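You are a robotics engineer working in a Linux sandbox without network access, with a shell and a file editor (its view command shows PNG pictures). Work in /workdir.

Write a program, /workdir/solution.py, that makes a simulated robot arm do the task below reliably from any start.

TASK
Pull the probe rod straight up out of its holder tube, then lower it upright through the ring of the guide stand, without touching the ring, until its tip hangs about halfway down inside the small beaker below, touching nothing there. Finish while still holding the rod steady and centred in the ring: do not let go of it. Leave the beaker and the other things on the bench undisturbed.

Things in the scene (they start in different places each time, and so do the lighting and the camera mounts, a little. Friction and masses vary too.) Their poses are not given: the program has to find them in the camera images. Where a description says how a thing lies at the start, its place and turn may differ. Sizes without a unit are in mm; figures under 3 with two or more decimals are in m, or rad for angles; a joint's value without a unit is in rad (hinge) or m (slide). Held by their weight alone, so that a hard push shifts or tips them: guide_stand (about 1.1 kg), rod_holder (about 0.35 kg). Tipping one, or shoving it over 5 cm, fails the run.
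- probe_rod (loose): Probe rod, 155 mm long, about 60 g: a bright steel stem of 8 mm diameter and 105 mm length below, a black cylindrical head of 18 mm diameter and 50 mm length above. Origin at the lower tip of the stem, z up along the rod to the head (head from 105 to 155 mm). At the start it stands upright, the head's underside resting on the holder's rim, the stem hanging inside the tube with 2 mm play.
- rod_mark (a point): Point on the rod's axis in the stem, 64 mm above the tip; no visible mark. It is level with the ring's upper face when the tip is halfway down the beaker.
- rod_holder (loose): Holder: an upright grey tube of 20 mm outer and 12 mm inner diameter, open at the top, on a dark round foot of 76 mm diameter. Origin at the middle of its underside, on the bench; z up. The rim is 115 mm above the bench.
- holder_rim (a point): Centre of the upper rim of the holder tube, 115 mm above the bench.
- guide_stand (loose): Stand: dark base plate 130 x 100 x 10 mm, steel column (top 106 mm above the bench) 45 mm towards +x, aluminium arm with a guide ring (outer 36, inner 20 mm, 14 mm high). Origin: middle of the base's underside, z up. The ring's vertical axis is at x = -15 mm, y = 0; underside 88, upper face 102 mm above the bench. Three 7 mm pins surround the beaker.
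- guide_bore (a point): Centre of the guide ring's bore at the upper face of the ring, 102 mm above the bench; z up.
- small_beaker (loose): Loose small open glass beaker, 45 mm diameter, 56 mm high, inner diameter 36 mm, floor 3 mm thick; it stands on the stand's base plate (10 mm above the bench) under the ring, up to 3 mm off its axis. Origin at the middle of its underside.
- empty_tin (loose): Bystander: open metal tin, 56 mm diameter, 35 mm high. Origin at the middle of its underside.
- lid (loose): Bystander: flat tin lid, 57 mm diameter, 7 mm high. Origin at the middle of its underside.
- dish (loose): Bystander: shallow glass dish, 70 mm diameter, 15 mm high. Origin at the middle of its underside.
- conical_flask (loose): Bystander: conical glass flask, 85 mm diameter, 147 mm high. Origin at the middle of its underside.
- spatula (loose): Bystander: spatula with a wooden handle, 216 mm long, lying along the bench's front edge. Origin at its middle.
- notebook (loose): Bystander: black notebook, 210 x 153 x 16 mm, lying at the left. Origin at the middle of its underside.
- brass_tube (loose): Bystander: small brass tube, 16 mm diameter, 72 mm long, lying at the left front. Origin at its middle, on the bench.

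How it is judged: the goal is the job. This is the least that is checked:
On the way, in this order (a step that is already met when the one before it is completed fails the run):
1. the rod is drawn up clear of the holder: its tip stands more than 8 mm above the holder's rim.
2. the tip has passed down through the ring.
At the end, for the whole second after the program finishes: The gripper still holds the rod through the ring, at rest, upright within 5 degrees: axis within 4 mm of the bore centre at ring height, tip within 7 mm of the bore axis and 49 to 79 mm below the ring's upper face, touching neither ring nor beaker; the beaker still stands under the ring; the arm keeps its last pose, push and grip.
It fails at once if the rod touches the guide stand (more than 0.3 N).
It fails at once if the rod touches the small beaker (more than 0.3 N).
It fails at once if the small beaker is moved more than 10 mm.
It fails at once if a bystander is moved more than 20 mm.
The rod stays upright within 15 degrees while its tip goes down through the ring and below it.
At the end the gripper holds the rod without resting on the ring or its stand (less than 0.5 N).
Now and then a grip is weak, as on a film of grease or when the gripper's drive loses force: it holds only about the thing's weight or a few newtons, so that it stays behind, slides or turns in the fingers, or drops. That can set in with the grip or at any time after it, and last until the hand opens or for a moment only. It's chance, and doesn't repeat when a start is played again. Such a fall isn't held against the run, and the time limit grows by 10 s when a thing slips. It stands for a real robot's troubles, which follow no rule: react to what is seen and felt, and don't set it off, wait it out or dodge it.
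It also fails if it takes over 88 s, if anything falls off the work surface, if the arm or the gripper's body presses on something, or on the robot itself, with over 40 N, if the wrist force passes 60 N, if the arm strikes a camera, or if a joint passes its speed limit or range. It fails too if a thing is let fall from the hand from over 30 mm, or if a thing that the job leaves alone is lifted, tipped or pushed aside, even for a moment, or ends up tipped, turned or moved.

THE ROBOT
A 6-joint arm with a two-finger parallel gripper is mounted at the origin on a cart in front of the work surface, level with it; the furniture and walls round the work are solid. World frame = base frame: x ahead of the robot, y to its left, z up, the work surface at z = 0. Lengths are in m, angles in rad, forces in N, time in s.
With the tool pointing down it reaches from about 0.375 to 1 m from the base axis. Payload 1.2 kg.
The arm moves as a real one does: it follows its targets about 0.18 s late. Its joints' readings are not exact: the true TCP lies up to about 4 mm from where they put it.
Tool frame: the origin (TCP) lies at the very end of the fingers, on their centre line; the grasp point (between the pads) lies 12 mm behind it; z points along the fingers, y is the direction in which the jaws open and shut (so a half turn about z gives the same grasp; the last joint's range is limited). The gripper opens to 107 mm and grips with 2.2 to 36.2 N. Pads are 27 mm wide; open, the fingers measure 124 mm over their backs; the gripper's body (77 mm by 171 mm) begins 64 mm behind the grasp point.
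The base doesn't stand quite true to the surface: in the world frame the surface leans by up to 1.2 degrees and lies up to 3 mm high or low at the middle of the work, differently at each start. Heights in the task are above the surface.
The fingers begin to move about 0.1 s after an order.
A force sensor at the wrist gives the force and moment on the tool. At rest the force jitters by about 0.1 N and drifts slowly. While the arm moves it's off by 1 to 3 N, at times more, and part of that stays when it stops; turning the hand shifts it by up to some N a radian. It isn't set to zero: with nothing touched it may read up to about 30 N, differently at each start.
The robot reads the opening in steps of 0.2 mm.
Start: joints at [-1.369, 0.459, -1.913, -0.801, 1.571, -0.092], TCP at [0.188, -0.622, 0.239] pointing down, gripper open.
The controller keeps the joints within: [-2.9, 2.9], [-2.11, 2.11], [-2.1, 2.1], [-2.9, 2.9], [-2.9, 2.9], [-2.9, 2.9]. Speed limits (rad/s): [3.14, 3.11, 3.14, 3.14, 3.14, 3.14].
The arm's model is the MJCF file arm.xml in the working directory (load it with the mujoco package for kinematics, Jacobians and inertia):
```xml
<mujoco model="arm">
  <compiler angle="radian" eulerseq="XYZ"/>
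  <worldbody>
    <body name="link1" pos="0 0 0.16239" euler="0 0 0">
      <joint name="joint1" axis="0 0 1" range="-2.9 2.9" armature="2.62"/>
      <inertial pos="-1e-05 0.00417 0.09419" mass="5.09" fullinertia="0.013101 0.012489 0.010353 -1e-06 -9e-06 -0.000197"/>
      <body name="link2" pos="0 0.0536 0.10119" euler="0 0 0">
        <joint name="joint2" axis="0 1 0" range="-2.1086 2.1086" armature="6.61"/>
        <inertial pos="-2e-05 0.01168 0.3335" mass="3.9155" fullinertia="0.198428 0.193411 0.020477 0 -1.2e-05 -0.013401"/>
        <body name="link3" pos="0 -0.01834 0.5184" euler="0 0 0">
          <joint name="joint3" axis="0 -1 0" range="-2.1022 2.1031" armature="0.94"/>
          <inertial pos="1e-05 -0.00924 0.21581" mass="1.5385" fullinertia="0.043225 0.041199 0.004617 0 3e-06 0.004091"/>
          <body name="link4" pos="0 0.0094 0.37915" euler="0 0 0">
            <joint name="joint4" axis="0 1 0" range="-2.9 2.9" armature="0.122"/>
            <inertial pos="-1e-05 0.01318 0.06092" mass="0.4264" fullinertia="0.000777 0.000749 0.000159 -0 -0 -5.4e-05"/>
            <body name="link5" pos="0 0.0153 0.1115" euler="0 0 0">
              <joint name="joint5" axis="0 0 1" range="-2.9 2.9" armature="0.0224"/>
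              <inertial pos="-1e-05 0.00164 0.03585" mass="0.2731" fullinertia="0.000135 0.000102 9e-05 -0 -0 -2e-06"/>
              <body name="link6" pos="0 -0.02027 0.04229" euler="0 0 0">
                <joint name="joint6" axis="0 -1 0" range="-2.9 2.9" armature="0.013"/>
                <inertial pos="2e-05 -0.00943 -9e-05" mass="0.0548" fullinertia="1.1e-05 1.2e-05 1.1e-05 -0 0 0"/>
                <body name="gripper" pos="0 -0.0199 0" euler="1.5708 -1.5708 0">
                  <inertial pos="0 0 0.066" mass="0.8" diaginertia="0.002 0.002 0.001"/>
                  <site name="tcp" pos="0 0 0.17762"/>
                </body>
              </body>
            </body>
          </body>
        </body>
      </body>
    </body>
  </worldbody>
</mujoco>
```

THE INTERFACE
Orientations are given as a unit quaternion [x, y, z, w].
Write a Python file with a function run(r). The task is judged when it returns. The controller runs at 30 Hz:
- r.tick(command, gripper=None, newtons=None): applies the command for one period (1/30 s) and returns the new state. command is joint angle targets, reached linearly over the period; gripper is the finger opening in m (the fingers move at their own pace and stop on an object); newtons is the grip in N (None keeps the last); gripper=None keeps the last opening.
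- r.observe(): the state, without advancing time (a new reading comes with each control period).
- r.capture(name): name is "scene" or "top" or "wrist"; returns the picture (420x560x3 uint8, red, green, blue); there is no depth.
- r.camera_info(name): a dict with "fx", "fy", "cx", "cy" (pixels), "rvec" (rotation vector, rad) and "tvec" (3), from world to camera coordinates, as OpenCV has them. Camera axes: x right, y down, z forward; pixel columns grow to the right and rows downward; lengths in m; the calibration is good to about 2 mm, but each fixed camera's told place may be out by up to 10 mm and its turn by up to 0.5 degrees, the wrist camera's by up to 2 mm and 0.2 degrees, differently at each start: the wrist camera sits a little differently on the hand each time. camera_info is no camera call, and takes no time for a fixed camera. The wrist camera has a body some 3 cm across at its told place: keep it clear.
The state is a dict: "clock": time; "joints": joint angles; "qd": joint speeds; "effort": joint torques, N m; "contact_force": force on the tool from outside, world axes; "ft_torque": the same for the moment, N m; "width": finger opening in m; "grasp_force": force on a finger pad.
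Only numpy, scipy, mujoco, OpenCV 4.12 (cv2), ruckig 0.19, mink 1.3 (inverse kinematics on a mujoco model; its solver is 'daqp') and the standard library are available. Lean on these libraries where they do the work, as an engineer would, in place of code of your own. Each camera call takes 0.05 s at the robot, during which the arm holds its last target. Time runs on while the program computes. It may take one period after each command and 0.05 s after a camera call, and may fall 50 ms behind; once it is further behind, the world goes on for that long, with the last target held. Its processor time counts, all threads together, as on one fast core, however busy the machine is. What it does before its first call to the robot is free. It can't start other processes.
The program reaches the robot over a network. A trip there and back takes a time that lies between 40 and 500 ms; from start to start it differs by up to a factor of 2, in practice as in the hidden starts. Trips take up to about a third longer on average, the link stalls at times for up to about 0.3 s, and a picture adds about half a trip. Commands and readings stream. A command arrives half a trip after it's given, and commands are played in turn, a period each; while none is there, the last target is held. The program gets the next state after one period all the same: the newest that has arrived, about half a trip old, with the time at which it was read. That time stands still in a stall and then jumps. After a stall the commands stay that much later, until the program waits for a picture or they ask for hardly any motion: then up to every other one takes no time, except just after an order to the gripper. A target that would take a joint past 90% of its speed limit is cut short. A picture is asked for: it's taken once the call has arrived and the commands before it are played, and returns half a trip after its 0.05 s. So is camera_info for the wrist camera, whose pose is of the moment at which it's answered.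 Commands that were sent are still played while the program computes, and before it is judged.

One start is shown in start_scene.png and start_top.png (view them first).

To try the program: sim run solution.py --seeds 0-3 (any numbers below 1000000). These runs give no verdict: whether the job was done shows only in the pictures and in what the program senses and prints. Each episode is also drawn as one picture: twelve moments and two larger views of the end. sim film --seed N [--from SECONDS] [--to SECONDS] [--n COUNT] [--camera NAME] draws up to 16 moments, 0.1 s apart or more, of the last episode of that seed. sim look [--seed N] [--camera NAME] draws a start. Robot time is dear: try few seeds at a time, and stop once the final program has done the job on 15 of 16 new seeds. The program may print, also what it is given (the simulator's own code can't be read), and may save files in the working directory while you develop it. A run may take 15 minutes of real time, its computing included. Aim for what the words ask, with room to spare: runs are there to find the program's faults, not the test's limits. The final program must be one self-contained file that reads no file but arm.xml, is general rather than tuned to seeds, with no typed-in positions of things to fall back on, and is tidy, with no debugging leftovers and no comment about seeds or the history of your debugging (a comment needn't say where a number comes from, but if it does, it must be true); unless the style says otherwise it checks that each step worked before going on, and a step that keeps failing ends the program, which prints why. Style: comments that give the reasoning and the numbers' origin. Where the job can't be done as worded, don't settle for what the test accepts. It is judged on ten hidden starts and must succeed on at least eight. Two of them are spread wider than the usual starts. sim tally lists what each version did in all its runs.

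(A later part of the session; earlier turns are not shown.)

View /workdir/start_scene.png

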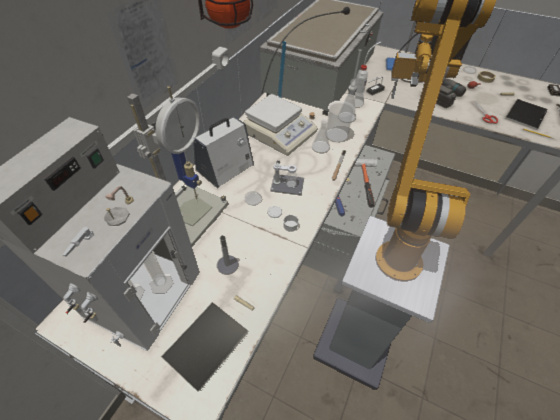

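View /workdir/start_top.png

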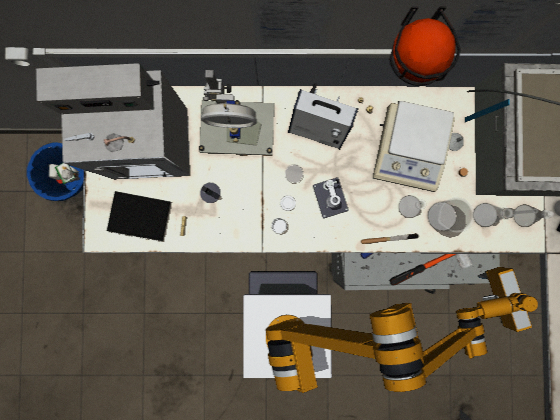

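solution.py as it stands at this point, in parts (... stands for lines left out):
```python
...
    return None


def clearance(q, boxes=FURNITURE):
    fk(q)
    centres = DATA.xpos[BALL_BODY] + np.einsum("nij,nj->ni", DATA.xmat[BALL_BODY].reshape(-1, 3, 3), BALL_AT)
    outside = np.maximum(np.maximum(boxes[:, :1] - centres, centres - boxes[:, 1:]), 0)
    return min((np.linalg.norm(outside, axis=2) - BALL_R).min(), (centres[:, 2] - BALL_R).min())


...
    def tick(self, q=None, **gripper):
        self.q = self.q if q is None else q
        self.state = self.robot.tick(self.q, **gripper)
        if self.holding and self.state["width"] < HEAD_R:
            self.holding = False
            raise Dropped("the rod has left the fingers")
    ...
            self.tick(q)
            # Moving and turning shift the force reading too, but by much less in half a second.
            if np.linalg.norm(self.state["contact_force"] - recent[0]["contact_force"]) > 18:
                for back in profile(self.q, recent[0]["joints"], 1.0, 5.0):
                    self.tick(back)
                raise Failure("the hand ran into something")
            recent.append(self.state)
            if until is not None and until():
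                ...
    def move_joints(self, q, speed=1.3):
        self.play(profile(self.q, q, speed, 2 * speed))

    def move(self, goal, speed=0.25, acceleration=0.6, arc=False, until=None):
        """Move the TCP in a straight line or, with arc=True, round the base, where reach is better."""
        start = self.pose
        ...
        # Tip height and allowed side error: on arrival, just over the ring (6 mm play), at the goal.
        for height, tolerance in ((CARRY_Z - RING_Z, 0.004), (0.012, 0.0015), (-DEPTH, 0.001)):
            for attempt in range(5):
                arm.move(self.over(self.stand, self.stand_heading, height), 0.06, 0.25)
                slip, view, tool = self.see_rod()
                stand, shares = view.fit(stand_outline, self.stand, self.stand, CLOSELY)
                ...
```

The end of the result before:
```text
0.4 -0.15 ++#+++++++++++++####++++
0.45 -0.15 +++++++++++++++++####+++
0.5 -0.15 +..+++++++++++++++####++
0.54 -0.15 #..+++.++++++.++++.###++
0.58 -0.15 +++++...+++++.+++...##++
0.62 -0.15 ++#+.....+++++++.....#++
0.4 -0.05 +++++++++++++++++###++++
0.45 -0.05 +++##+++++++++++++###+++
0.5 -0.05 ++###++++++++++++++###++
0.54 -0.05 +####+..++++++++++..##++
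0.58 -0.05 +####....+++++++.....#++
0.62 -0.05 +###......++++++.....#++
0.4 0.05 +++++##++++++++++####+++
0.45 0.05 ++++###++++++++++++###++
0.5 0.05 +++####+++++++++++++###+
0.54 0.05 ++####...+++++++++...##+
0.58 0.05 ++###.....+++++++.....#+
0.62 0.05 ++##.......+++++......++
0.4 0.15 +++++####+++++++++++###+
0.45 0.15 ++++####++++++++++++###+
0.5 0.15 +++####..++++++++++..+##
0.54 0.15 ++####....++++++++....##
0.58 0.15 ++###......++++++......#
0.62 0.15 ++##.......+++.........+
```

```bash
cd /workdir; python - <<'E'
s=open('solution.py').read()
def rep(a,b,n=1):
    global s
    assert s.count(a)>=1,a
    s=s.replace(a,b)
def between(a,b,new):
    global s
    i=s.index(a);j=s.index(b,i) if b else len(s);s=s[:i]+new+s[j:]
between("    def move(self, goal","    def look(",'''    def move(self, goal, speed=0.25, acceleration=0.6, across=False, until=None):
        """Move the TCP in a straight line.

        A move `across` the bench bows away from the base as far as the elbow's limit demands.
        """
        start = self.pose
        # Splitting off the swing about the base makes the hand turn the same way round as the arm.
        swing = wrap(azimuth(goal.p) - azimuth(start.p)) * UP
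        turn = rotvec(rot(-swing) @ goal.R @ start.R.T)
        outward = np.r_[unit((start.p + goal.p)[:2]), 0]

        def pose_at(s, bow):
            return Pose(start.p + s * (goal.p - start.p) + bow * np.sin(np.pi * s) * outward,
                        rot(s * swing) @ rot(s * turn) @ start.R)

        def elbow_is_free(bow):
            joints = (ik(pose_at(s, bow)) for s in np.linspace(0.1, 0.9, 9))
            return all(q is not None and q[2] > 0.01 - Q_LIMIT[2] for q in joints)

        bow = next(filter(elbow_is_free, np.arange(0, 0.2, 0.02)), 0.0) if across else 0.0
        # A radian of turning is given the time of 0.25 m of travel.
        length = max(np.linalg.norm(goal.p - start.p), 0.25 * np.linalg.norm(rotvec(goal.R @ start.R.T)), 1e-4)

        def targets():
            for travelled in profile([0], [length], speed, acceleration):
                q = ik(pose_at(travelled[0] / length, bow), self.q)
                if q is None or abs(q - self.q).max() > 2.7 * DT:  # the joints' limit is 3.1 rad/s
                    raise Failure("the path leaves the arm's reach")
                yield q

        return self.play(targets(), until)

''')
rep("arc=True","across=True")
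between("        if self.holding and self.state","    def wait(",'''        if self.holding and self.state["width"] < 2 * HEAD_R - 0.003:
            # The commands are some way ahead of the readings, and would bring the closed fingers
            # down on a rod that stands below: so open and draw back at once.
            self.holding = False
            self.tick(gripper=OPENING)
            above = ik(shifted(fk(self.state["joints"]), 0.015 * UP), self.q)
            self.draw_back(self.state["joints"] if above is None else above)
            raise Dropped("the rod has left the fingers")

    def draw_back(self, q):
        for target in profile(self.q, q, 1.0, 8.0):
            self.tick(target)

''')
rep('''                for back in profile(self.q, recent[0]["joints"], 1.0, 5.0):
                    self.tick(back)
''','''                self.draw_back(recent[0]["joints"])
''')
rep("arm.move(self.over(self.stand, self.stand_heading, height), 0.06, 0.25)","arm.move(self.over(self.stand, self.stand_heading, height), 0.045, 0.25)")
rep('''    return min((np.linalg.norm(outside, axis=2) - BALL_R).min(), (centres[:, 2] - BALL_R).min())''','''    return min((np.linalg.norm(outside, axis=2) - BALL_R).min(), (centres[:, 2] - BALL_R).min())''')
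rep('''def clearance(q, boxes=FURNITURE):
''','''def clearance(q, boxes=FURNITURE):
    """The arm's least distance from the boxes and the bench."""
''')
open('solution.py','w').write(s)
E
cat > dry.py <<'E'
import solution as S, sys
from solution import *
from multiprocessing import Pool
class Fake:
    def __init__(s):s.q=np.array([-1.369,.459,-1.913,-.801,1.571,-.092]);s.w=.1;s.t=0;s.c=9;s.v=0;s.cf=9
    def observe(s):return dict(clock=s.t,joints=s.q,contact_force=np.zeros(3),width=s.w,grasp_force=35*(s.w<.0181))
    def camera_info(s,n):return dict(fx=1,fy=1,cx=0,cy=0,rvec=[0,0,0],tvec=[0,0,0])
    def capture(s,n):return None
    def tick(s,q,gripper=None,newtons=None):
        s.v=max(s.v,abs(q-s.q).max()*30);s.q=q;s.t+=DT;s.c=min(s.c,clearance(q));s.cf=min(s.cf,clearance(q,FLASK_PATCH))
        if gripper is not None:s.w=max(gripper,.018)
        return s.observe()
def one(seed):
    g=np.random.default_rng(seed)
    while 1:
        a=np.array([g.uniform(.37,.60),g.uniform(.05,.37)]);b=np.array([g.uniform(.37,.63),g.uniform(-.33,0)])
        if a[0]>.545 and a[1]>.31 or b[0]>.5 and b[1]<-.28 or np.linalg.norm(a-b)<.17 or min(np.hypot(*a),np.hypot(*b))<.39:continue
        break
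    if g.random()<.5:a,b=b,a
    tilt=rot(np.r_[g.normal(0,.01,2),0]);H=Pose(np.r_[a,RIM_Z+g.normal(0,.004)],tilt);T=Pose(np.r_[b,RING_Z+g.normal(0,.004)],tilt)
    e=np.r_[g.uniform(-.016,.016,2),0]
    S.find_holder_and_stand=lambda *x:(Pose(np.r_[a,RIM_Z]+e,np.eye(3)),Pose(np.r_[b,RING_Z]+e,np.eye(3)))
    class V:
        def find(s,o,*x):return s.fit(o)
        def fit(s,o,p=None,*x):return (T if o is stand_outline else p if o is held_rod_outline else H),np.ones(6)
        def blank_rod(s,r):pass
    Arm.look=lambda s:(V(),s.pose);Job.say=lambda s,t:None
    r=Fake();msg='ok';j=None
    try:j=Job(r);j.run();j.put_back()
    except Failure as x:msg=str(x)
    return seed,msg,a.round(2),b.round(2),round(r.c*1e3),round(r.cf*1e3),round(r.v,2),round(r.t,1),j and np.degrees([j.slant,j.holder_heading-azimuth(a),j.stand_heading-azimuth(b)]).round()
if __name__=='__main__':
    R=Pool(4).map(one,range(400))
    for x in R:
        if x[1]!='ok' or x[4]<10 or x[5]<5 or x[6]>2.2:print(x)
    print(sum(x[1]=='ok' for x in R),max(x[6] for x in R))
E
time python dry.py
```

```text
(0, 'ok', array([0.52, 0.14]), array([ 0.38, -0.32]), -25, 57, np.float64(1.3), 23.9, array([ 30.,   1., -13.]))
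(1, 'ok', array([ 0.41, -0.02]), array([0.49, 0.35]), -25, 129, np.float64(2.05), 23.4, array([38., 61.,  1.]))
(2, 'ok', array([ 0.42, -0.31]), array([0.51, 0.28]), -25, 44, np.float64(1.3), 25.4, array([ 30., -15.,  -0.]))
(3, 'ok', array([ 0.58, -0.14]), array([0.39, 0.13]), -25, 139, np.float64(1.68), 23.5, array([30., -1., 60.]))
(4, 'ok', array([0.51, 0.17]), array([ 0.58, -0.27]), -25, 98, np.float64(1.3), 23.4, array([ 30.,   1., -28.]))
(5, 'ok', array([ 0.5 , -0.24]), array([0.56, 0.31]), -25, 91, np.float64(1.3), 24.9, array([46.,  1., -0.]))
(6, 'ok', array([0.49, 0.16]), array([ 0.47, -0.21]), -25, 135, np.float64(1.3), 22.6, array([30., -1., -2.]))
(7, 'ok', array([ 0.57, -0.26]), array([0.51, 0.34]), -25, 119, np.float64(1.3), 25.3, array([ 38., -46.,  15.]))
(8, 'ok', array([0.45, 0.37]), array([ 0.45, -0.07]), -25, 144, np.float64(1.3), 23.2, array([30., -1., -1.]))
(9, 'ok', array([0.57, 0.14]), array([ 0.53, -0.07]), -25, 139, np.float64(1.3), 21.0, array([38.,  0., -0.]))
(10, 'ok', array([0.47, 0.36]), array([ 0.58, -0.22]), -25, 116, np.float64(1.3), 25.0, array([38., -1., -1.]))
(11, 'ok', array([0.4 , 0.35]), array([ 0.39, -0.29]), -25, 77, np.float64(1.3), 25.5, array([30., -0., -2.]))
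(12, 'ok', array([ 0.42, -0.27]), array([0.43, 0.35]), -25, 73, np.float64(1.3), 25.8, array([30., -1., -2.]))
(13, 'ok', array([0.39, 0.19]), array([ 0.58, -0.2 ]), -25, 140, np.float64(1.3), 23.2, array([30., 31.,  1.]))
(14, 'ok', array([0.56, 0.17]), array([ 0.55, -0.05]), -25, 139, np.float64(1.3), 20.9, array([38.,  1.,  1.]))
(15, 'ok', array([0.53, 0.31]), array([ 0.46, -0.32]), -25, 38, np.float64(1.3), 25.5, array([38.,  0.,  2.]))
(16, 'ok', array([0.5 , 0.19]), array([ 0.39, -0.22]), -25, 132, np.float64(1.3), 23.2, array([30., -1., -1.]))
(17, 'ok', array([ 0.52, -0.21]), array([0.56, 0.1 ]), -25, 111, np.float64(1.3), 22.1, array([30.,  0.,  0.]))
(18, 'ok', array([0.46, 0.28]), array([ 0.44, -0.3 ]), -25, 63, np.float64(1.3), 24.9, array([ 30.,   0., -16.]))
(19, 'ok', array([ 0.44, -0.31]), array([0.47, 0.35]), -25, 36, np.float64(1.3), 26.1, array([38.,  2.,  0.]))
(20, 'ok', array([ 0.4 , -0.16]), array([0.43, 0.2 ]), -25, 118, np.float64(1.33), 22.9, array([30., 45.,  1.]))
(21, 'ok', array([0.52, 0.36]), array([ 0.48, -0.29]), -25, 56, np.float64(1.3), 25.8, array([46.,  1.,  1.]))
(22, 'ok', array([ 0.39, -0.11]), array([0.45, 0.11]), -25, 146, np.float64(1.78), 21.4, array([30., 46.,  0.]))
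(23, 'ok', array([0.53, 0.26]), array([ 0.4 , -0.29]), -25, 68, np.float64(1.3), 24.8, array([ 30., -15.,  -0.]))
(24, 'ok', array([0.45, 0.18]), array([ 0.52, -0.16]), -25, 136, np.float64(1.3), 22.3, array([30., -1., -0.]))
(25, 'ok', array([ 0.43, -0.21]), array([0.41, 0.05]), -25, 115, np.float64(1.86), 23.4, array([30.,  0., 61.]))
(26, 'ok', array([0.48, 0.13]), array([ 0.39, -0.09]), -25, 139, np.float64(2.54), 21.4, array([30.,  0., 60.]))
(27, 'ok', array([0.53, 0.15]), array([ 0.4 , -0.22]), -25, 123, np.float64(1.3), 22.9, array([30., -1.,  1.]))
(28, 'ok', array([0.38, 0.16]), array([ 0.6 , -0.02]), -25, 139, np.float64(1.67), 22.7, array([30., 63.,  1.]))
(29, 'ok', array([ 0.51, -0.24]), array([0.38, 0.21]), -25, 87, np.float64(1.3), 24.1, array([30.,  0., 47.]))
(30, 'ok', array([0.42, 0.19]), array([ 0.39, -0.13]), -25, 145, np.float64(1.94), 22.2, array([30., -1., 44.]))
(31, 'ok', array([0.58, 0.07]), array([ 0.54, -0.17]), -25, 142, np.float64(1.3), 21.3, array([30., 15.,  0.]))
(32, 'ok', array([0.41, 0.23]), array([ 0.47, -0.22]), -25, 118, np.float64(1.3), 23.7, array([30., -1., -1.]))
(33, 'ok', array([0.47, 0.23]), array([ 0.61, -0.25]), -25, 120, np.float64(1.3), 24.0, array([ 30.,  -1., -16.]))
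(34, 'ok', array([ 0.43, -0.12]), array([0.37, 0.33]), -25, 142, np.float64(1.3), 23.9, array([30.,  2., -0.]))
(35, 'ok', array([ 0.61, -0.02]), array([0.45, 0.2 ]), -25, 140, np.float64(1.3), 21.8, array([30., -1., -2.]))
(36, 'ok', array([0.41, 0.18]), array([ 0.6, -0.2]), -25, 133, np.float64(1.3), 23.2, array([30., 30., -1.]))
(37, 'ok', array([ 0.39, -0.1 ]), array([0.53, 0.26]), -25, 128, np.float64(1.84), 23.3, array([30., 61.,  2.]))
(38, 'ok', array([0.48, 0.13]), array([ 0.56, -0.12]), -25, 146, np.float64(1.3), 21.5, array([30., -1., -1.]))
(39, 'ok', array([0.49, 0.22]), array([ 0.41, -0.23]), -25, 117, np.float64(1.3), 23.5, array([30.,  1.,  1.]))
(40, 'ok', array([0.53, 0.35]), array([ 0.49, -0.22]), -25, 124, np.float64(1.3), 24.6, array([38., 15., -1.]))
(41, 'ok', array([0.59, 0.3 ]), array([ 0.4 , -0.06]), -25, 102, np.float64(2.68), 23.3, array([46.,  0., 61.]))
(42, 'ok', array([ 0.59, -0.1 ]), array([0.55, 0.19]), -25, 139, np.float64(1.3), 22.1, array([30., -0., -0.]))
(43, 'ok', array([ 0.57, -0.24]), array([0.51, 0.12]), -25, 97, np.float64(1.3), 22.7, array([ 30., -15.,  -0.]))
(44, 'ok', array([0.41, 0.32]), array([ 0.41, -0.22]), -25, 126, np.float64(1.3), 24.4, array([30., -0.,  2.]))
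(45, 'ok', array([0.5 , 0.22]), array([ 0.57, -0.06]), -25, 143, np.float64(1.3), 21.7, array([30.,  0.,  0.]))
(46, 'ok', array([0.58, 0.07]), array([ 0.44, -0.12]), -25, 139, np.float64(1.3), 21.2, array([30., 31.,  2.]))
(47, 'ok', array([0.54, 0.29]), array([ 0.49, -0.3 ]), -25, 57, np.float64(1.3), 25.1, array([38.,  1.,  0.]))
(48, 'ok', array([0.46, 0.24]), array([ 0.5, -0.1]), -25, 138, np.float64(1.3), 22.3, array([30., -1., -2.]))
(49, 'ok', array([0.45, 0.24]), array([ 0.47, -0.12]), -25, 134, np.float64(1.3), 22.6, array([30.,  2.,  1.]))
(50, 'ok', array([ 0.39, -0.15]), array([0.42, 0.26]), -25, 124, np.float64(1.52), 23.5, array([30., 58., -1.]))
(51, 'ok', array([0.59, 0.15]), array([ 0.44, -0.26]), -25, 92, np.float64(1.3), 23.4, array([38.,  1.,  1.]))
(52, 'ok', array([ 0.47, -0.32]), array([0.5 , 0.36]), -25, 22, np.float64(1.3), 26.4, array([38.,  1.,  2.]))
(53, 'ok', array([ 0.46, -0.02]), array([0.37, 0.28]), -25, 146, np.float64(1.3), 22.3, array([30., -1., -1.]))
(54, 'ok', array([ 0.39, -0.14]), array([0.42, 0.22]), -25, 135, np.float64(1.32), 22.8, array([30., 46., -1.]))
(55, 'ok', array([ 0.55, -0.02]), array([0.48, 0.29]), -25, 147, np.float64(1.3), 22.4, array([30., -1., -1.]))
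(56, 'ok', array([0.54, 0.06]), array([ 0.63, -0.09]), -25, 149, np.float64(1.3), 20.7, array([30., -2., -1.]))
(57, 'ok', array([ 0.59, -0.22]), array([0.53, 0.2 ]), -25, 105, np.float64(1.3), 23.4, array([30., -1., -1.]))
(58, 'ok', array([0.44, 0.33]), array([ 0.43, -0.26]), -25, 87, np.float64(1.3), 25.0, array([30., -1.,  1.]))
(59, "the path leaves the arm's reach", array([ 0.4 , -0.21]), array([0.51, 0.31]), -25, 126, np.float64(1.3), 7.5, array([38., 31., -1.]))
(60, 'ok', array([ 0.62, -0.  ]), array([0.57, 0.23]), -25, 138, np.float64(1.3), 21.5, array([ 38.,   0., -15.]))
(61, 'ok', array([ 0.54, -0.1 ]), array([0.46, 0.3 ]), -25, 143, np.float64(1.3), 23.4, array([30.,  1.,  0.]))
(62, 'ok', array([0.51, 0.29]), array([ 0.57, -0.24]), -25, 119, np.float64(1.3), 24.5, array([ 30.,  -0., -16.]))
(63, 'ok', array([ 0.42, -0.16]), array([0.5 , 0.37]), -25, 100, np.float64(1.3), 25.0, array([46., 46., -1.]))
(64, 'ok', array([0.59, 0.22]), array([ 0.39, -0.22]), -25, 87, np.float64(1.81), 24.2, array([38.,  0., 44.]))
(65, 'ok', array([0.38, 0.22]), array([ 0.47, -0.25]), -25, 94, np.float64(1.3), 23.9, array([30., 45., -1.]))
(66, 'ok', array([ 0.39, -0.12]), array([0.58, 0.27]), -25, 87, np.float64(2.07), 23.8, array([46., 62.,  0.]))
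(67, 'ok', array([0.47, 0.09]), array([ 0.5 , -0.23]), -25, 108, np.float64(1.3), 22.2, array([30., -1., -0.]))
(68, 'ok', array([0.48, 0.32]), array([ 0.55, -0.12]), -25, 142, np.float64(1.3), 23.4, array([30., -0., -1.]))
(69, 'ok', array([ 0.59, -0.09]), array([0.5 , 0.22]), -25, 138, np.float64(1.3), 22.4, array([30.,  1.,  1.]))
(70, 'ok', array([0.46, 0.28]), array([ 0.45, -0.01]), -25, 140, np.float64(1.38), 21.8, array([30., -1., 28.]))
(71, 'ok', array([ 0.57, -0.12]), array([0.43, 0.22]), -25, 135, np.float64(1.3), 22.9, array([30.,  1.,  2.]))
(72, 'ok', array([0.56, 0.05]), array([ 0.43, -0.29]), -25, 61, np.float64(1.3), 22.7, array([30., 16.,  2.]))
(73, 'ok', array([0.42, 0.06]), array([ 0.59, -0.27]), -25, 115, np.float64(2.09), 25.4, array([ 46.,  58., -46.]))
(74, 'ok', array([0.58, 0.22]), array([ 0.55, -0.11]), -25, 135, np.float64(1.3), 22.2, array([46., -0.,  1.]))
(75, 'ok', array([0.42, 0.1 ]), array([ 0.54, -0.1 ]), -25, 145, np.float64(1.53), 21.9, array([30., 45., -1.]))
(76, 'ok', array([ 0.52, -0.01]), array([0.39, 0.15]), -25, 142, np.float64(1.68), 23.0, array([30., -1., 60.]))
(77, 'ok', array([ 0.43, -0.22]), array([0.55, 0.23]), -25, 97, np.float64(1.3), 24.0, array([ 38.,  16., -15.]))
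(78, 'ok', array([ 0.5 , -0.05]), array([0.47, 0.34]), -25, 140, np.float64(1.3), 23.3, array([38.,  1.,  1.]))
(79, 'ok', array([ 0.49, -0.21]), array([0.39, 0.09]), -25, 116, np.float64(1.68), 22.6, array([30., -1., 43.]))
(80, 'ok', array([0.54, 0.06]), array([ 0.38, -0.13]), -25, 140, np.float64(2.63), 21.5, array([30.,  1., 61.]))
(81, 'ok', array([ 0.61, -0.13]), array([0.47, 0.12]), -25, 145, np.float64(1.3), 21.9, array([30.,  1.,  2.]))
(82, 'ok', array([0.46, 0.35]), array([ 0.43, -0.23]), -25, 119, np.float64(1.3), 24.9, array([30., -0., -2.]))
(83, 'ok', array([ 0.53, -0.23]), array([0.44, 0.06]), -25, 94, np.float64(1.3), 22.0, array([30.,  0., 30.]))
(84, 'ok', array([ 0.56, -0.04]), array([0.54, 0.34]), -25, 136, np.float64(1.3), 23.2, array([46., -1., -1.]))
(85, 'ok', array([0.38, 0.2 ]), array([ 0.49, -0.17]), -25, 142, np.float64(1.3), 23.1, array([30., 44., -1.]))
(86, 'ok', array([ 0.53, -0.21]), array([0.51, 0.11]), -25, 114, np.float64(1.3), 22.1, array([30., -1., -1.]))
(87, 'ok', array([ 0.41, -0.17]), array([0.5, 0.3]), -25, 119, np.float64(1.3), 24.2, array([30., 31., 16.]))
(88, 'ok', array([0.42, 0.28]), array([ 0.55, -0.1 ]), -25, 138, np.float64(1.3), 22.8, array([30.,  0., -1.]))
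(89, 'ok', array([ 0.57, -0.11]), array([0.49, 0.34]), -25, 133, np.float64(1.3), 24.1, array([38.,  1.,  1.]))
(90, 'ok', array([0.46, 0.27]), array([ 0.5 , -0.19]), -25, 144, np.float64(1.3), 23.6, array([30., -0., -2.]))
(91, 'ok', array([0.44, 0.34]), array([ 0.58, -0.23]), -25, 121, np.float64(1.3), 25.0, array([ 30.,  -1., -16.]))
(92, 'ok', array([ 0.46, -0.22]), array([0.51, 0.07]), -25, 105, np.float64(1.3), 21.9, array([30., -2., -1.]))
(93, 'ok', array([0.6 , 0.22]), array([ 0.49, -0.19]), -25, 101, np.float64(1.3), 23.2, array([46.,  2., 31.]))
(94, 'ok', array([ 0.52, -0.04]), array([0.45, 0.13]), -25, 141, np.float64(1.3), 20.9, array([30., -0., 15.]))
(95, 'ok', array([ 0.43, -0.2 ]), array([0.49, 0.34]), -25, 88, np.float64(1.3), 25.0, array([38., 29., -0.]))
(96, 'ok', array([0.54, 0.28]), array([ 0.51, -0.17]), -25, 144, np.float64(1.3), 23.5, array([30.,  1.,  1.]))
(97, 'ok', array([ 0.51, -0.01]), array([0.53, 0.19]), -25, 135, np.float64(1.3), 21.1, array([30.,  2.,  1.]))
(98, 'ok', array([ 0.44, -0.31]), array([0.39, 0.16]), -25, 40, np.float64(1.42), 24.5, array([ 30., -15.,  45.]))
(99, 'ok', array([0.49, 0.23]), array([ 0.5 , -0.01]), -25, 138, np.float64(1.3), 21.3, array([30.,  1.,  2.]))
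(100, 'ok', array([0.56, 0.24]), array([ 0.45, -0.32]), -25, 43, np.float64(1.3), 24.9, array([38.,  2.,  1.]))
(101, 'ok', array([ 0.57, -0.13]), array([0.59, 0.17]), -25, 142, np.float64(1.3), 22.1, array([38.,  1.,  1.]))
(102, 'ok', array([0.41, 0.24]), array([ 0.58, -0.23]), -25, 118, np.float64(1.3), 24.1, array([ 30.,  14., -16.]))
(103, 'ok', array([0.57, 0.08]), array([ 0.45, -0.11]), -25, 135, np.float64(1.3), 21.2, array([30., 14., -0.]))
(104, 'ok', array([ 0.43, -0.29]), array([0.56, 0.27]), -25, 58, np.float64(1.3), 25.1, array([ 38.,  -1., -17.]))
(105, 'ok', array([ 0.4 , -0.16]), array([0.52, 0.37]), -25, 92, np.float64(1.8), 25.0, array([46., 60.,  0.]))
(106, 'ok', array([0.6 , 0.06]), array([ 0.4 , -0.18]), -25, 119, np.float64(1.88), 22.1, array([30., 16., 45.]))
(107, 'ok', array([ 0.5 , -0.09]), array([0.52, 0.2 ]), -25, 147, np.float64(1.3), 22.0, array([30., -1., -1.]))
(108, 'ok', array([ 0.4 , -0.21]), array([0.57, 0.25]), -25, 70, np.float64(1.47), 24.4, array([ 38.,  45., -15.]))
(109, 'ok', array([0.5 , 0.32]), array([ 0.57, -0.22]), -25, 111, np.float64(1.3), 24.5, array([38., 15.,  2.]))
(110, 'ok', array([ 0.56, -0.16]), array([0.58, 0.21]), -25, 139, np.float64(1.3), 22.9, array([46.,  0.,  0.]))
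(111, 'ok', array([0.41, 0.1 ]), array([ 0.5 , -0.11]), -25, 143, np.float64(1.58), 22.8, array([30., 60., -1.]))
(112, 'ok', array([ 0.59, -0.24]), array([0.39, 0.21]), -25, 79, np.float64(1.3), 24.1, array([30.,  2., 16.]))
(113, 'ok', array([ 0.41, -0.13]), array([0.39, 0.1 ]), -25, 142, np.float64(1.73), 21.6, array([30., 45., 60.]))
(114, 'ok', array([0.54, 0.1 ]), array([ 0.48, -0.1 ]), -25, 141, np.float64(1.3), 20.8, array([30., -1., -2.]))
(115, 'ok', array([ 0.51, -0.06]), array([0.53, 0.24]), -25, 139, np.float64(1.3), 22.3, array([ 30.,  -1., -16.]))
(116, 'ok', array([0.41, 0.33]), array([ 0.62, -0.02]), -25, 136, np.float64(1.3), 23.1, array([30., -1., -1.]))
(117, 'ok', array([0.57, 0.1 ]), array([ 0.53, -0.21]), -25, 123, np.float64(1.3), 22.3, array([30., 46.,  1.]))
(118, 'ok', array([0.47, 0.33]), array([ 0.39, -0.07]), -25, 132, np.float64(2.58), 23.3, array([38.,  1., 62.]))
(119, 'ok', array([ 0.41, -0.04]), array([0.5 , 0.36]), -25, 123, np.float64(1.92), 23.8, array([38., 59., -0.]))
(120, 'ok', array([0.57, 0.07]), array([ 0.44, -0.11]), -25, 146, np.float64(1.3), 21.2, array([30., -2., 13.]))
(121, 'ok', array([0.52, 0.15]), array([ 0.58, -0.14]), -25, 139, np.float64(1.3), 21.7, array([30.,  1.,  1.]))
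(122, 'ok', array([0.56, 0.11]), array([ 0.47, -0.26]), -25, 86, np.float64(1.3), 22.9, array([30., 28., -1.]))
(123, 'ok', array([ 0.43, -0.27]), array([0.53, 0.07]), -25, 73, np.float64(1.3), 22.4, array([30.,  1., -0.]))
(124, 'ok', array([0.55, 0.3 ]), array([ 0.62, -0.08]), -25, 142, np.float64(1.3), 22.8, array([38., -0., -1.]))
(125, 'ok', array([ 0.47, -0.27]), array([0.57, 0.21]), -25, 67, np.float64(1.3), 24.2, array([38., -0.,  1.]))
(126, 'ok', array([0.4 , 0.08]), array([ 0.58, -0.02]), -25, 134, np.float64(1.95), 22.3, array([30., 59., -1.]))
(127, 'ok', array([ 0.62, -0.06]), array([0.44, 0.24]), -25, 139, np.float64(1.3), 22.8, array([30.,  1.,  1.]))
(128, 'ok', array([ 0.48, -0.2 ]), array([0.52, 0.2 ]), -25, 125, np.float64(1.3), 23.1, array([30.,  1.,  1.]))
(129, 'ok', array([0.46, 0.12]), array([ 0.6 , -0.04]), -25, 137, np.float64(1.3), 21.1, array([30., -1., -1.]))
(130, 'ok', array([0.47, 0.07]), array([ 0.45, -0.2 ]), -25, 136, np.float64(1.3), 21.7, array([30., -0., -1.]))
(131, 'ok', array([0.39, 0.37]), array([ 0.6 , -0.14]), -25, 135, np.float64(1.3), 24.6, array([30.,  1.,  0.]))
(132, 'ok', array([0.4 , 0.31]), array([ 0.56, -0.04]), -25, 137, np.float64(1.3), 22.7, array([30.,  2.,  2.]))
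< truncated lines 134-268 >
...)
(268, 'ok', array([0.59, 0.22]), array([ 0.61, -0.14]), -25, 138, np.float64(1.3), 22.5, array([46.,  0., -0.]))
(269, 'ok', array([ 0.43, -0.04]), array([0.44, 0.19]), -25, 142, np.float64(1.81), 21.5, array([30., 47.,  2.]))
(270, 'ok', array([ 0.5 , -0.24]), array([0.46, 0.32]), -25, 88, np.float64(1.3), 25.0, array([30., -2., -0.]))
(271, 'ok', array([ 0.45, -0.24]), array([0.41, 0.21]), -25, 89, np.float64(1.3), 24.0, array([30.,  1.,  2.]))
(272, 'ok', array([ 0.54, -0.1 ]), array([0.47, 0.16]), -25, 135, np.float64(1.3), 21.9, array([30.,  0., -0.]))
(273, 'ok', array([0.41, 0.31]), array([ 0.54, -0.04]), -25, 143, np.float64(1.3), 22.5, array([30.,  0.,  2.]))
(274, 'ok', array([0.59, 0.12]), array([ 0.49, -0.05]), -25, 131, np.float64(1.3), 20.9, array([38., 30.,  0.]))
(275, 'ok', array([0.58, 0.31]), array([ 0.38, -0.32]), -25, 48, np.float64(1.3), 25.9, array([46., -0., 29.]))
(276, 'ok', array([0.4 , 0.15]), array([ 0.49, -0.02]), -25, 135, np.float64(1.3), 21.1, array([30., 29., -1.]))
(277, 'ok', array([0.49, 0.13]), array([ 0.48, -0.32]), -25, 55, np.float64(1.3), 23.5, array([ 30.,   0., -15.]))
(278, 'ok', array([ 0.44, -0.14]), array([0.53, 0.09]), -25, 133, np.float64(1.3), 21.4, array([30., -0., -1.]))
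(279, 'ok', array([ 0.4 , -0.27]), array([0.38, 0.32]), -25, 78, np.float64(1.3), 25.5, array([30., -1.,  1.]))
(280, 'ok', array([0.6 , 0.28]), array([ 0.57, -0.08]), -25, 141, np.float64(1.3), 22.5, array([46.,  0., -1.]))
(281, 'ok', array([ 0.43, -0.17]), array([0.47, 0.34]), -25, 137, np.float64(1.3), 24.6, array([30., -2., -1.]))
(282, 'ok', array([ 0.56, -0.1 ]), array([0.51, 0.11]), -25, 141, np.float64(1.3), 21.1, array([30.,  1.,  1.]))
(283, 'ok', array([0.54, 0.15]), array([ 0.49, -0.33]), -25, 32, np.float64(1.3), 24.0, array([38.,  1.,  1.]))
(284, 'ok', array([0.45, 0.24]), array([ 0.54, -0.15]), -25, 147, np.float64(1.3), 22.9, array([30., -1.,  0.]))
(285, 'ok', array([0.44, 0.34]), array([ 0.43, -0.07]), -25, 133, np.float64(1.3), 23.1, array([30., -1., 15.]))
(286, 'ok', array([0.47, 0.3 ]), array([ 0.39, -0.23]), -25, 100, np.float64(1.3), 24.5, array([30.,  1., 30.]))
(287, 'ok', array([0.37, 0.13]), array([ 0.54, -0.12]), -25, 144, np.float64(1.57), 23.0, array([30., 62.,  1.]))
(288, 'ok', array([ 0.61, -0.04]), array([0.54, 0.17]), -25, 141, np.float64(1.3), 21.3, array([30.,  0.,  1.]))
(289, 'ok', array([0.56, 0.08]), array([ 0.45, -0.26]), -25, 87, np.float64(1.3), 22.6, array([30., 14., -1.]))
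(290, 'ok', array([0.46, 0.11]), array([ 0.46, -0.29]), -25, 61, np.float64(1.3), 23.1, array([30.,  1.,  1.]))
(291, 'ok', array([0.5 , 0.07]), array([ 0.42, -0.3 ]), -25, 60, np.float64(1.3), 22.9, array([ 30.,  -2., -17.]))
(292, 'ok', array([ 0.56, -0.05]), array([0.54, 0.28]), -25, 146, np.float64(1.3), 22.6, array([30.,  0.,  1.]))
(293, 'ok', array([0.53, 0.32]), array([ 0.45, -0.25]), -25, 96, np.float64(1.3), 24.8, array([38., 16.,  1.]))
(294, 'ok', array([ 0.54, -0.22]), array([0.52, 0.22]), -25, 100, np.float64(1.3), 23.7, array([30.,  1.,  2.]))
(295, 'ok', array([ 0.62, -0.03]), array([0.4 , 0.07]), -25, 137, np.float64(1.99), 22.5, array([30., -1., 58.]))
(296, 'ok', array([ 0.44, -0.29]), array([0.52, 0.21]), -25, 57, np.float64(1.3), 24.2, array([30.,  1.,  1.]))
(297, 'ok', array([ 0.45, -0.23]), array([0.39, 0.14]), -25, 98, np.float64(1.5), 23.2, array([30., -0., 43.]))
(298, 'ok', array([0.49, 0.25]), array([ 0.49, -0.02]), -25, 139, np.float64(1.3), 21.7, array([30.,  1.,  0.]))
(299, 'ok', array([0.52, 0.21]), array([ 0.39, -0.27]), -25, 88, np.float64(1.3), 24.0, array([30.,  1.,  1.]))
(300, 'ok', array([0.52, 0.23]), array([ 0.47, -0.25]), -25, 100, np.float64(1.3), 23.9, array([ 30., -16.,  -1.]))
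(301, 'ok', array([ 0.4 , -0.32]), array([0.57, 0.28]), -25, 64, np.float64(1.3), 25.8, array([ 46., -29.,   0.]))
(302, 'ok', array([ 0.63, -0.15]), array([0.54, 0.28]), -25, 140, np.float64(1.3), 23.6, array([ 38.,  -1., -17.]))
(303, 'ok', array([0.42, 0.18]), array([ 0.58, -0.24]), -25, 112, np.float64(1.3), 23.6, array([ 30.,  30., -16.]))
(304, 'ok', array([ 0.47, -0.12]), array([0.5 , 0.34]), -25, 140, np.float64(1.3), 24.0, array([30., -1., 15.]))
(305, 'ok', array([ 0.49, -0.15]), array([0.53, 0.27]), -25, 137, np.float64(1.3), 23.5, array([38.,  1., -0.]))
(306, 'ok', array([0.38, 0.15]), array([ 0.41, -0.05]), -25, 141, np.float64(1.99), 20.9, array([30., 59., 44.]))
(307, 'ok', array([ 0.54, -0.03]), array([0.52, 0.27]), -25, 145, np.float64(1.3), 22.4, array([30.,  0.,  1.]))
(308, 'ok', array([ 0.59, -0.16]), array([0.53, 0.23]), -25, 143, np.float64(1.3), 23.2, array([ 30.,   1., -14.]))
(309, 'ok', array([ 0.63, -0.13]), array([0.42, 0.07]), -25, 137, np.float64(1.71), 22.0, array([30., -1., 44.]))
(310, 'ok', array([ 0.54, -0.1 ]), array([0.49, 0.36]), -25, 142, np.float64(1.3), 24.1, array([38., -1.,  0.]))
(311, 'ok', array([ 0.54, -0.1 ]), array([0.4 , 0.23]), -25, 137, np.float64(1.3), 22.8, array([30.,  0., 16.]))
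(312, 'ok', array([0.5 , 0.13]), array([ 0.37, -0.13]), -25, 144, np.float64(2.63), 21.8, array([30.,  1., 61.]))
(313, 'ok', array([0.52, 0.2 ]), array([ 0.57, -0.2 ]), -25, 134, np.float64(1.3), 23.0, array([30.,  1.,  1.]))
(314, 'ok', array([ 0.57, -0.14]), array([0.58, 0.28]), -25, 135, np.float64(1.3), 23.6, array([46., -0., -0.]))
(315, 'ok', array([ 0.39, -0.08]), array([0.6 , 0.28]), -25, 131, np.float64(1.74), 24.4, array([ 46., -73.,   2.]))
(316, 'ok', array([ 0.62, -0.16]), array([0.6 , 0.07]), -25, 141, np.float64(1.3), 21.3, array([30.,  1., 31.]))
(317, 'ok', array([ 0.63, -0.06]), array([0.58, 0.12]), -25, 132, np.float64(1.3), 21.1, array([38.,  0., 30.]))
(318, 'ok', array([0.47, 0.23]), array([ 0.62, -0.17]), -25, 134, np.float64(1.3), 23.3, array([30., -0.,  0.]))
(319, 'ok', array([ 0.45, -0.24]), array([0.42, 0.33]), -25, 92, np.float64(1.3), 25.1, array([30.,  0.,  1.]))
(320, 'ok', array([ 0.42, -0.12]), array([0.56, 0.27]), -25, 137, np.float64(1.68), 23.6, array([ 38.,  45., -16.]))
(321, 'ok', array([0.52, 0.34]), array([ 0.5 , -0.09]), -25, 131, np.float64(1.3), 23.2, array([46.,  0., 32.]))
(322, 'ok', array([0.44, 0.2 ]), array([ 0.44, -0.24]), -25, 103, np.float64(1.3), 23.4, array([30.,  0.,  1.]))
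(323, 'ok', array([ 0.62, -0.08]), array([0.43, 0.32]), -25, 138, np.float64(1.3), 23.8, array([30., -1., -1.]))
(324, 'ok', array([0.43, 0.24]), array([ 0.52, -0.23]), -25, 117, np.float64(1.3), 23.6, array([30., -0.,  1.]))
(325, 'ok', array([ 0.54, -0.12]), array([0.48, 0.17]), -25, 141, np.float64(1.3), 22.1, array([30.,  1.,  1.]))
(326, 'ok', array([ 0.6 , -0.02]), array([0.38, 0.22]), -25, 143, np.float64(1.3), 22.3, array([30.,  0., 31.]))
(327, 'ok', array([0.55, 0.08]), array([ 0.59, -0.11]), -25, 137, np.float64(1.3), 20.9, array([30.,  0.,  1.]))
(328, 'ok', array([0.58, 0.17]), array([ 0.57, -0.11]), -25, 139, np.float64(1.3), 21.6, array([38., -0., -0.]))
(329, 'ok', array([ 0.61, -0.02]), array([0.48, 0.28]), -25, 139, np.float64(1.3), 22.6, array([30., -0., -1.]))
(330, 'ok', array([ 0.42, -0.28]), array([0.57, 0.12]), -25, 64, np.float64(1.3), 23.2, array([30.,  1.,  1.]))
(331, 'ok', array([0.45, 0.16]), array([ 0.44, -0.23]), -25, 117, np.float64(1.3), 22.9, array([30., -0., -0.]))
(332, 'ok', array([ 0.45, -0.11]), array([0.4 , 0.29]), -25, 135, np.float64(1.3), 23.4, array([30.,  1.,  0.]))
(333, 'ok', array([0.59, 0.25]), array([ 0.57, -0.14]), -25, 126, np.float64(1.3), 22.9, array([46., -0.,  0.]))
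(334, 'ok', array([ 0.38, -0.23]), array([0.47, 0.18]), -25, 101, np.float64(1.3), 23.3, array([30., 16., -0.]))
(335, 'ok', array([0.45, 0.2 ]), array([ 0.43, -0.21]), -25, 137, np.float64(1.3), 23.0, array([30.,  0., -0.]))
(336, 'ok', array([0.44, 0.12]), array([ 0.39, -0.09]), -25, 145, np.float64(2.54), 21.1, array([30., 28., 58.]))
(337, 'ok', array([0.38, 0.14]), array([ 0.57, -0.03]), -25, 140, np.float64(1.73), 22.6, array([30., 59., -1.]))
(338, 'ok', array([0.54, 0.35]), array([ 0.5 , -0.13]), -25, 133, np.float64(1.3), 24.0, array([46., -1., 30.]))
(339, 'ok', array([ 0.61, -0.05]), array([0.44, 0.34]), -25, 141, np.float64(1.3), 23.7, array([30., -0.,  0.]))
(340, 'ok', array([0.56, 0.23]), array([ 0.57, -0.11]), -25, 139, np.float64(1.3), 22.2, array([ 38., -14.,   1.]))
(341, 'ok', array([ 0.49, -0.03]), array([0.51, 0.21]), -25, 144, np.float64(1.3), 21.4, array([30., -1., -2.]))
(342, 'ok', array([ 0.41, -0.29]), array([0.51, 0.2 ]), -25, 54, np.float64(1.3), 24.2, array([30.,  1., -0.]))
(343, 'ok', array([ 0.44, -0.3 ]), array([0.55, 0.08]), -25, 55, np.float64(1.3), 22.8, array([ 30., -16.,  -0.]))
(344, 'ok', array([0.53, 0.18]), array([ 0.62, -0.21]), -25, 125, np.float64(1.3), 23.1, array([30., -1., -0.]))
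(345, 'ok', array([0.52, 0.18]), array([ 0.58, -0.27]), -25, 101, np.float64(1.3), 23.5, array([ 30.,   0., -29.]))
(346, 'ok', array([ 0.39, -0.29]), array([0.42, 0.25]), -25, 62, np.float64(1.3), 24.7, array([30., -0.,  0.]))
(347, 'ok', array([0.43, 0.24]), array([ 0.56, -0.27]), -25, 97, np.float64(1.3), 24.3, array([ 30.,   0., -28.]))
(348, 'ok', array([0.42, 0.25]), array([ 0.47, -0.12]), -25, 149, np.float64(1.3), 22.7, array([30., -2., -1.]))
(349, 'ok', array([0.45, 0.23]), array([ 0.58, -0.25]), -25, 108, np.float64(1.3), 23.9, array([ 30.,   0., -14.]))
(350, 'ok', array([0.58, 0.19]), array([ 0.51, -0.11]), -25, 138, np.float64(1.3), 22.0, array([38., -2., -1.]))
(351, 'ok', array([0.52, 0.21]), array([ 0.41, -0.15]), -25, 141, np.float64(1.34), 22.8, array([ 30., -14.,  33.]))
(352, 'ok', array([0.43, 0.23]), array([ 0.57, -0.11]), -25, 141, np.float64(1.3), 22.6, array([30.,  1.,  0.]))
(353, 'ok', array([ 0.5 , -0.23]), array([0.42, 0.09]), -25, 92, np.float64(1.57), 22.9, array([30.,  1., 47.]))
(354, 'ok', array([0.56, 0.18]), array([ 0.58, -0.11]), -25, 141, np.float64(1.3), 21.7, array([38.,  1.,  1.]))
(355, 'ok', array([ 0.56, -0.18]), array([0.42, 0.27]), -25, 132, np.float64(1.3), 24.1, array([30., -0., -1.]))
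(356, 'ok', array([ 0.53, -0.24]), array([0.43, 0.18]), -25, 83, np.float64(1.3), 23.6, array([30.,  1.,  2.]))
(357, 'ok', array([ 0.45, -0.27]), array([0.4 , 0.12]), -25, 70, np.float64(1.54), 23.3, array([30.,  0., 44.]))
(358, 'ok', array([ 0.48, -0.11]), array([0.51, 0.22]), -25, 144, np.float64(1.3), 22.6, array([30.,  1.,  2.]))
(359, 'ok', array([0.47, 0.25]), array([ 0.48, -0.01]), -25, 142, np.float64(1.3), 21.4, array([30.,  1.,  2.]))
(360, 'ok', array([0.47, 0.13]), array([ 0.47, -0.2 ]), -25, 135, np.float64(1.3), 22.3, array([30., -1., -1.]))
(361, 'ok', array([0.46, 0.21]), array([ 0.42, -0.26]), -25, 92, np.float64(1.3), 23.7, array([30., -0., -1.]))
(362, 'ok', array([0.4 , 0.24]), array([ 0.42, -0.3 ]), -25, 54, np.float64(1.3), 24.5, array([30.,  0.,  0.]))
(363, 'ok', array([0.52, 0.19]), array([ 0.56, -0.15]), -25, 149, np.float64(1.3), 22.2, array([30., -0.,  0.]))
(364, 'ok', array([ 0.37, -0.27]), array([0.38, 0.27]), -25, 88, np.float64(1.3), 24.8, array([30., -1., -2.]))
(365, 'ok', array([0.54, 0.3 ]), array([ 0.53, -0.26]), -25, 93, np.float64(1.3), 24.6, array([ 38.,   1., -14.]))
(366, 'ok', array([0.4 , 0.25]), array([ 0.38, -0.16]), -25, 120, np.float64(2.52), 23.3, array([30.,  1., 60.]))
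(367, 'ok', array([0.46, 0.35]), array([ 0.56, -0.15]), -25, 129, np.float64(1.3), 24.0, array([30.,  0.,  0.]))
(368, 'ok', array([0.44, 0.24]), array([ 0.53, -0.16]), -25, 144, np.float64(1.3), 22.9, array([30.,  0.,  2.]))
(369, 'ok', array([ 0.45, -0.25]), array([0.55, 0.17]), -25, 82, np.float64(1.3), 23.5, array([30., -2., -1.]))
(370, 'ok', array([ 0.38, -0.22]), array([0.54, 0.11]), -25, 100, np.float64(1.3), 22.7, array([30., 28., -2.]))
(371, 'ok', array([0.45, 0.33]), array([ 0.48, -0.3 ]), -25, 54, np.float64(1.3), 25.4, array([30.,  1.,  0.]))
(372, 'ok', array([0.53, 0.26]), array([ 0.42, -0.31]), -25, 44, np.float64(1.3), 25.0, array([38., -1.,  0.]))
(373, 'ok', array([ 0.56, -0.08]), array([0.54, 0.26]), -25, 131, np.float64(1.3), 22.7, array([38.,  1.,  0.]))
(374, 'ok', array([0.4 , 0.23]), array([ 0.44, -0.01]), -25, 145, np.float64(1.86), 21.5, array([30., 29., 44.]))
(375, 'ok', array([ 0.42, -0.01]), array([0.53, 0.34]), -25, 100, np.float64(2.24), 23.2, array([46., 60., -1.]))
(376, 'ok', array([0.48, 0.27]), array([ 0.39, -0.29]), -25, 68, np.float64(1.3), 24.8, array([30.,  1., -1.]))
(377, 'ok', array([ 0.43, -0.26]), array([0.44, 0.17]), -25, 76, np.float64(1.3), 23.4, array([30.,  1.,  1.]))
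(378, 'ok', array([ 0.41, -0.33]), array([0.5 , 0.09]), -25, 32, np.float64(1.3), 23.3, array([ 30., -13.,   1.]))
(379, 'ok', array([ 0.4, -0.2]), array([0.51, 0.23]), -25, 116, np.float64(1.3), 23.8, array([ 30.,  17., -14.]))
(380, 'ok', array([0.52, 0.14]), array([ 0.51, -0.04]), -25, 138, np.float64(1.3), 20.6, array([30.,  0.,  1.]))
(381, 'ok', array([ 0.48, -0.01]), array([0.56, 0.15]), -25, 134, np.float64(1.3), 20.9, array([30.,  0.,  0.]))
(382, 'ok', array([0.43, 0.22]), array([ 0.58, -0.05]), -25, 143, np.float64(1.3), 22.0, array([30.,  2.,  1.]))
(383, 'ok', array([ 0.58, -0.08]), array([0.38, 0.31]), -25, 135, np.float64(1.3), 23.7, array([30., -2., -1.]))
(384, 'ok', array([0.47, 0.36]), array([ 0.54, -0.05]), -25, 149, np.float64(1.3), 22.9, array([38.,  0.,  1.]))
(385, 'ok', array([0.44, 0.24]), array([ 0.41, -0.04]), -25, 142, np.float64(2.23), 22.0, array([30.,  2., 61.]))
(386, 'ok', array([0.42, 0.17]), array([ 0.57, -0.1 ]), -25, 140, np.float64(1.3), 21.9, array([30., 31.,  0.]))
(387, 'ok', array([0.45, 0.17]), array([ 0.49, -0.05]), -25, 140, np.float64(1.3), 21.1, array([30.,  1.,  1.]))
(388, 'ok', array([0.41, 0.32]), array([ 0.58, -0.26]), -25, 117, np.float64(1.38), 25.2, array([ 30.,  -1., -46.]))
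(389, 'ok', array([ 0.48, -0.11]), array([0.37, 0.22]), -25, 141, np.float64(1.3), 22.6, array([30.,  2., 31.]))
(390, 'ok', array([ 0.56, -0.17]), array([0.52, 0.35]), -25, 141, np.float64(1.3), 24.6, array([38., -1., 15.]))
(391, 'ok', array([0.37, 0.35]), array([ 0.51, -0.07]), -25, 140, np.float64(1.3), 23.3, array([30.,  1.,  2.]))
(392, 'ok', array([0.43, 0.18]), array([ 0.61, -0.27]), -25, 100, np.float64(1.3), 23.9, array([ 30.,   1., -13.]))
(393, 'ok', array([ 0.52, -0.24]), array([0.59, 0.19]), -25, 87, np.float64(1.3), 23.6, array([38., -0.,  0.]))
(394, 'ok', array([0.55, 0.07]), array([ 0.5, -0.1]), -25, 141, np.float64(1.3), 20.6, array([30., -1., -1.]))
(395, 'ok', array([0.39, 0.26]), array([ 0.6 , -0.18]), -25, 145, np.float64(1.3), 23.7, array([30.,  1.,  1.]))
(396, 'ok', array([0.51, 0.22]), array([ 0.44, -0.21]), -25, 130, np.float64(1.3), 23.4, array([30., -1., -1.]))
(397, 'ok', array([0.47, 0.3 ]), array([ 0.51, -0.23]), -25, 113, np.float64(1.3), 24.5, array([30., -0., -2.]))
(398, 'ok', array([0.56, 0.2 ]), array([ 0.49, -0.15]), -25, 136, np.float64(1.3), 22.4, array([38.,  0.,  0.]))
(399, 'ok', array([0.53, 0.28]), array([ 0.52, -0.17]), -25, 142, np.float64(1.3), 23.4, array([30., -0., -1.]))
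398 2.68

real	0m34.991s
user	2m8.997s
sys	0m0.224s
```

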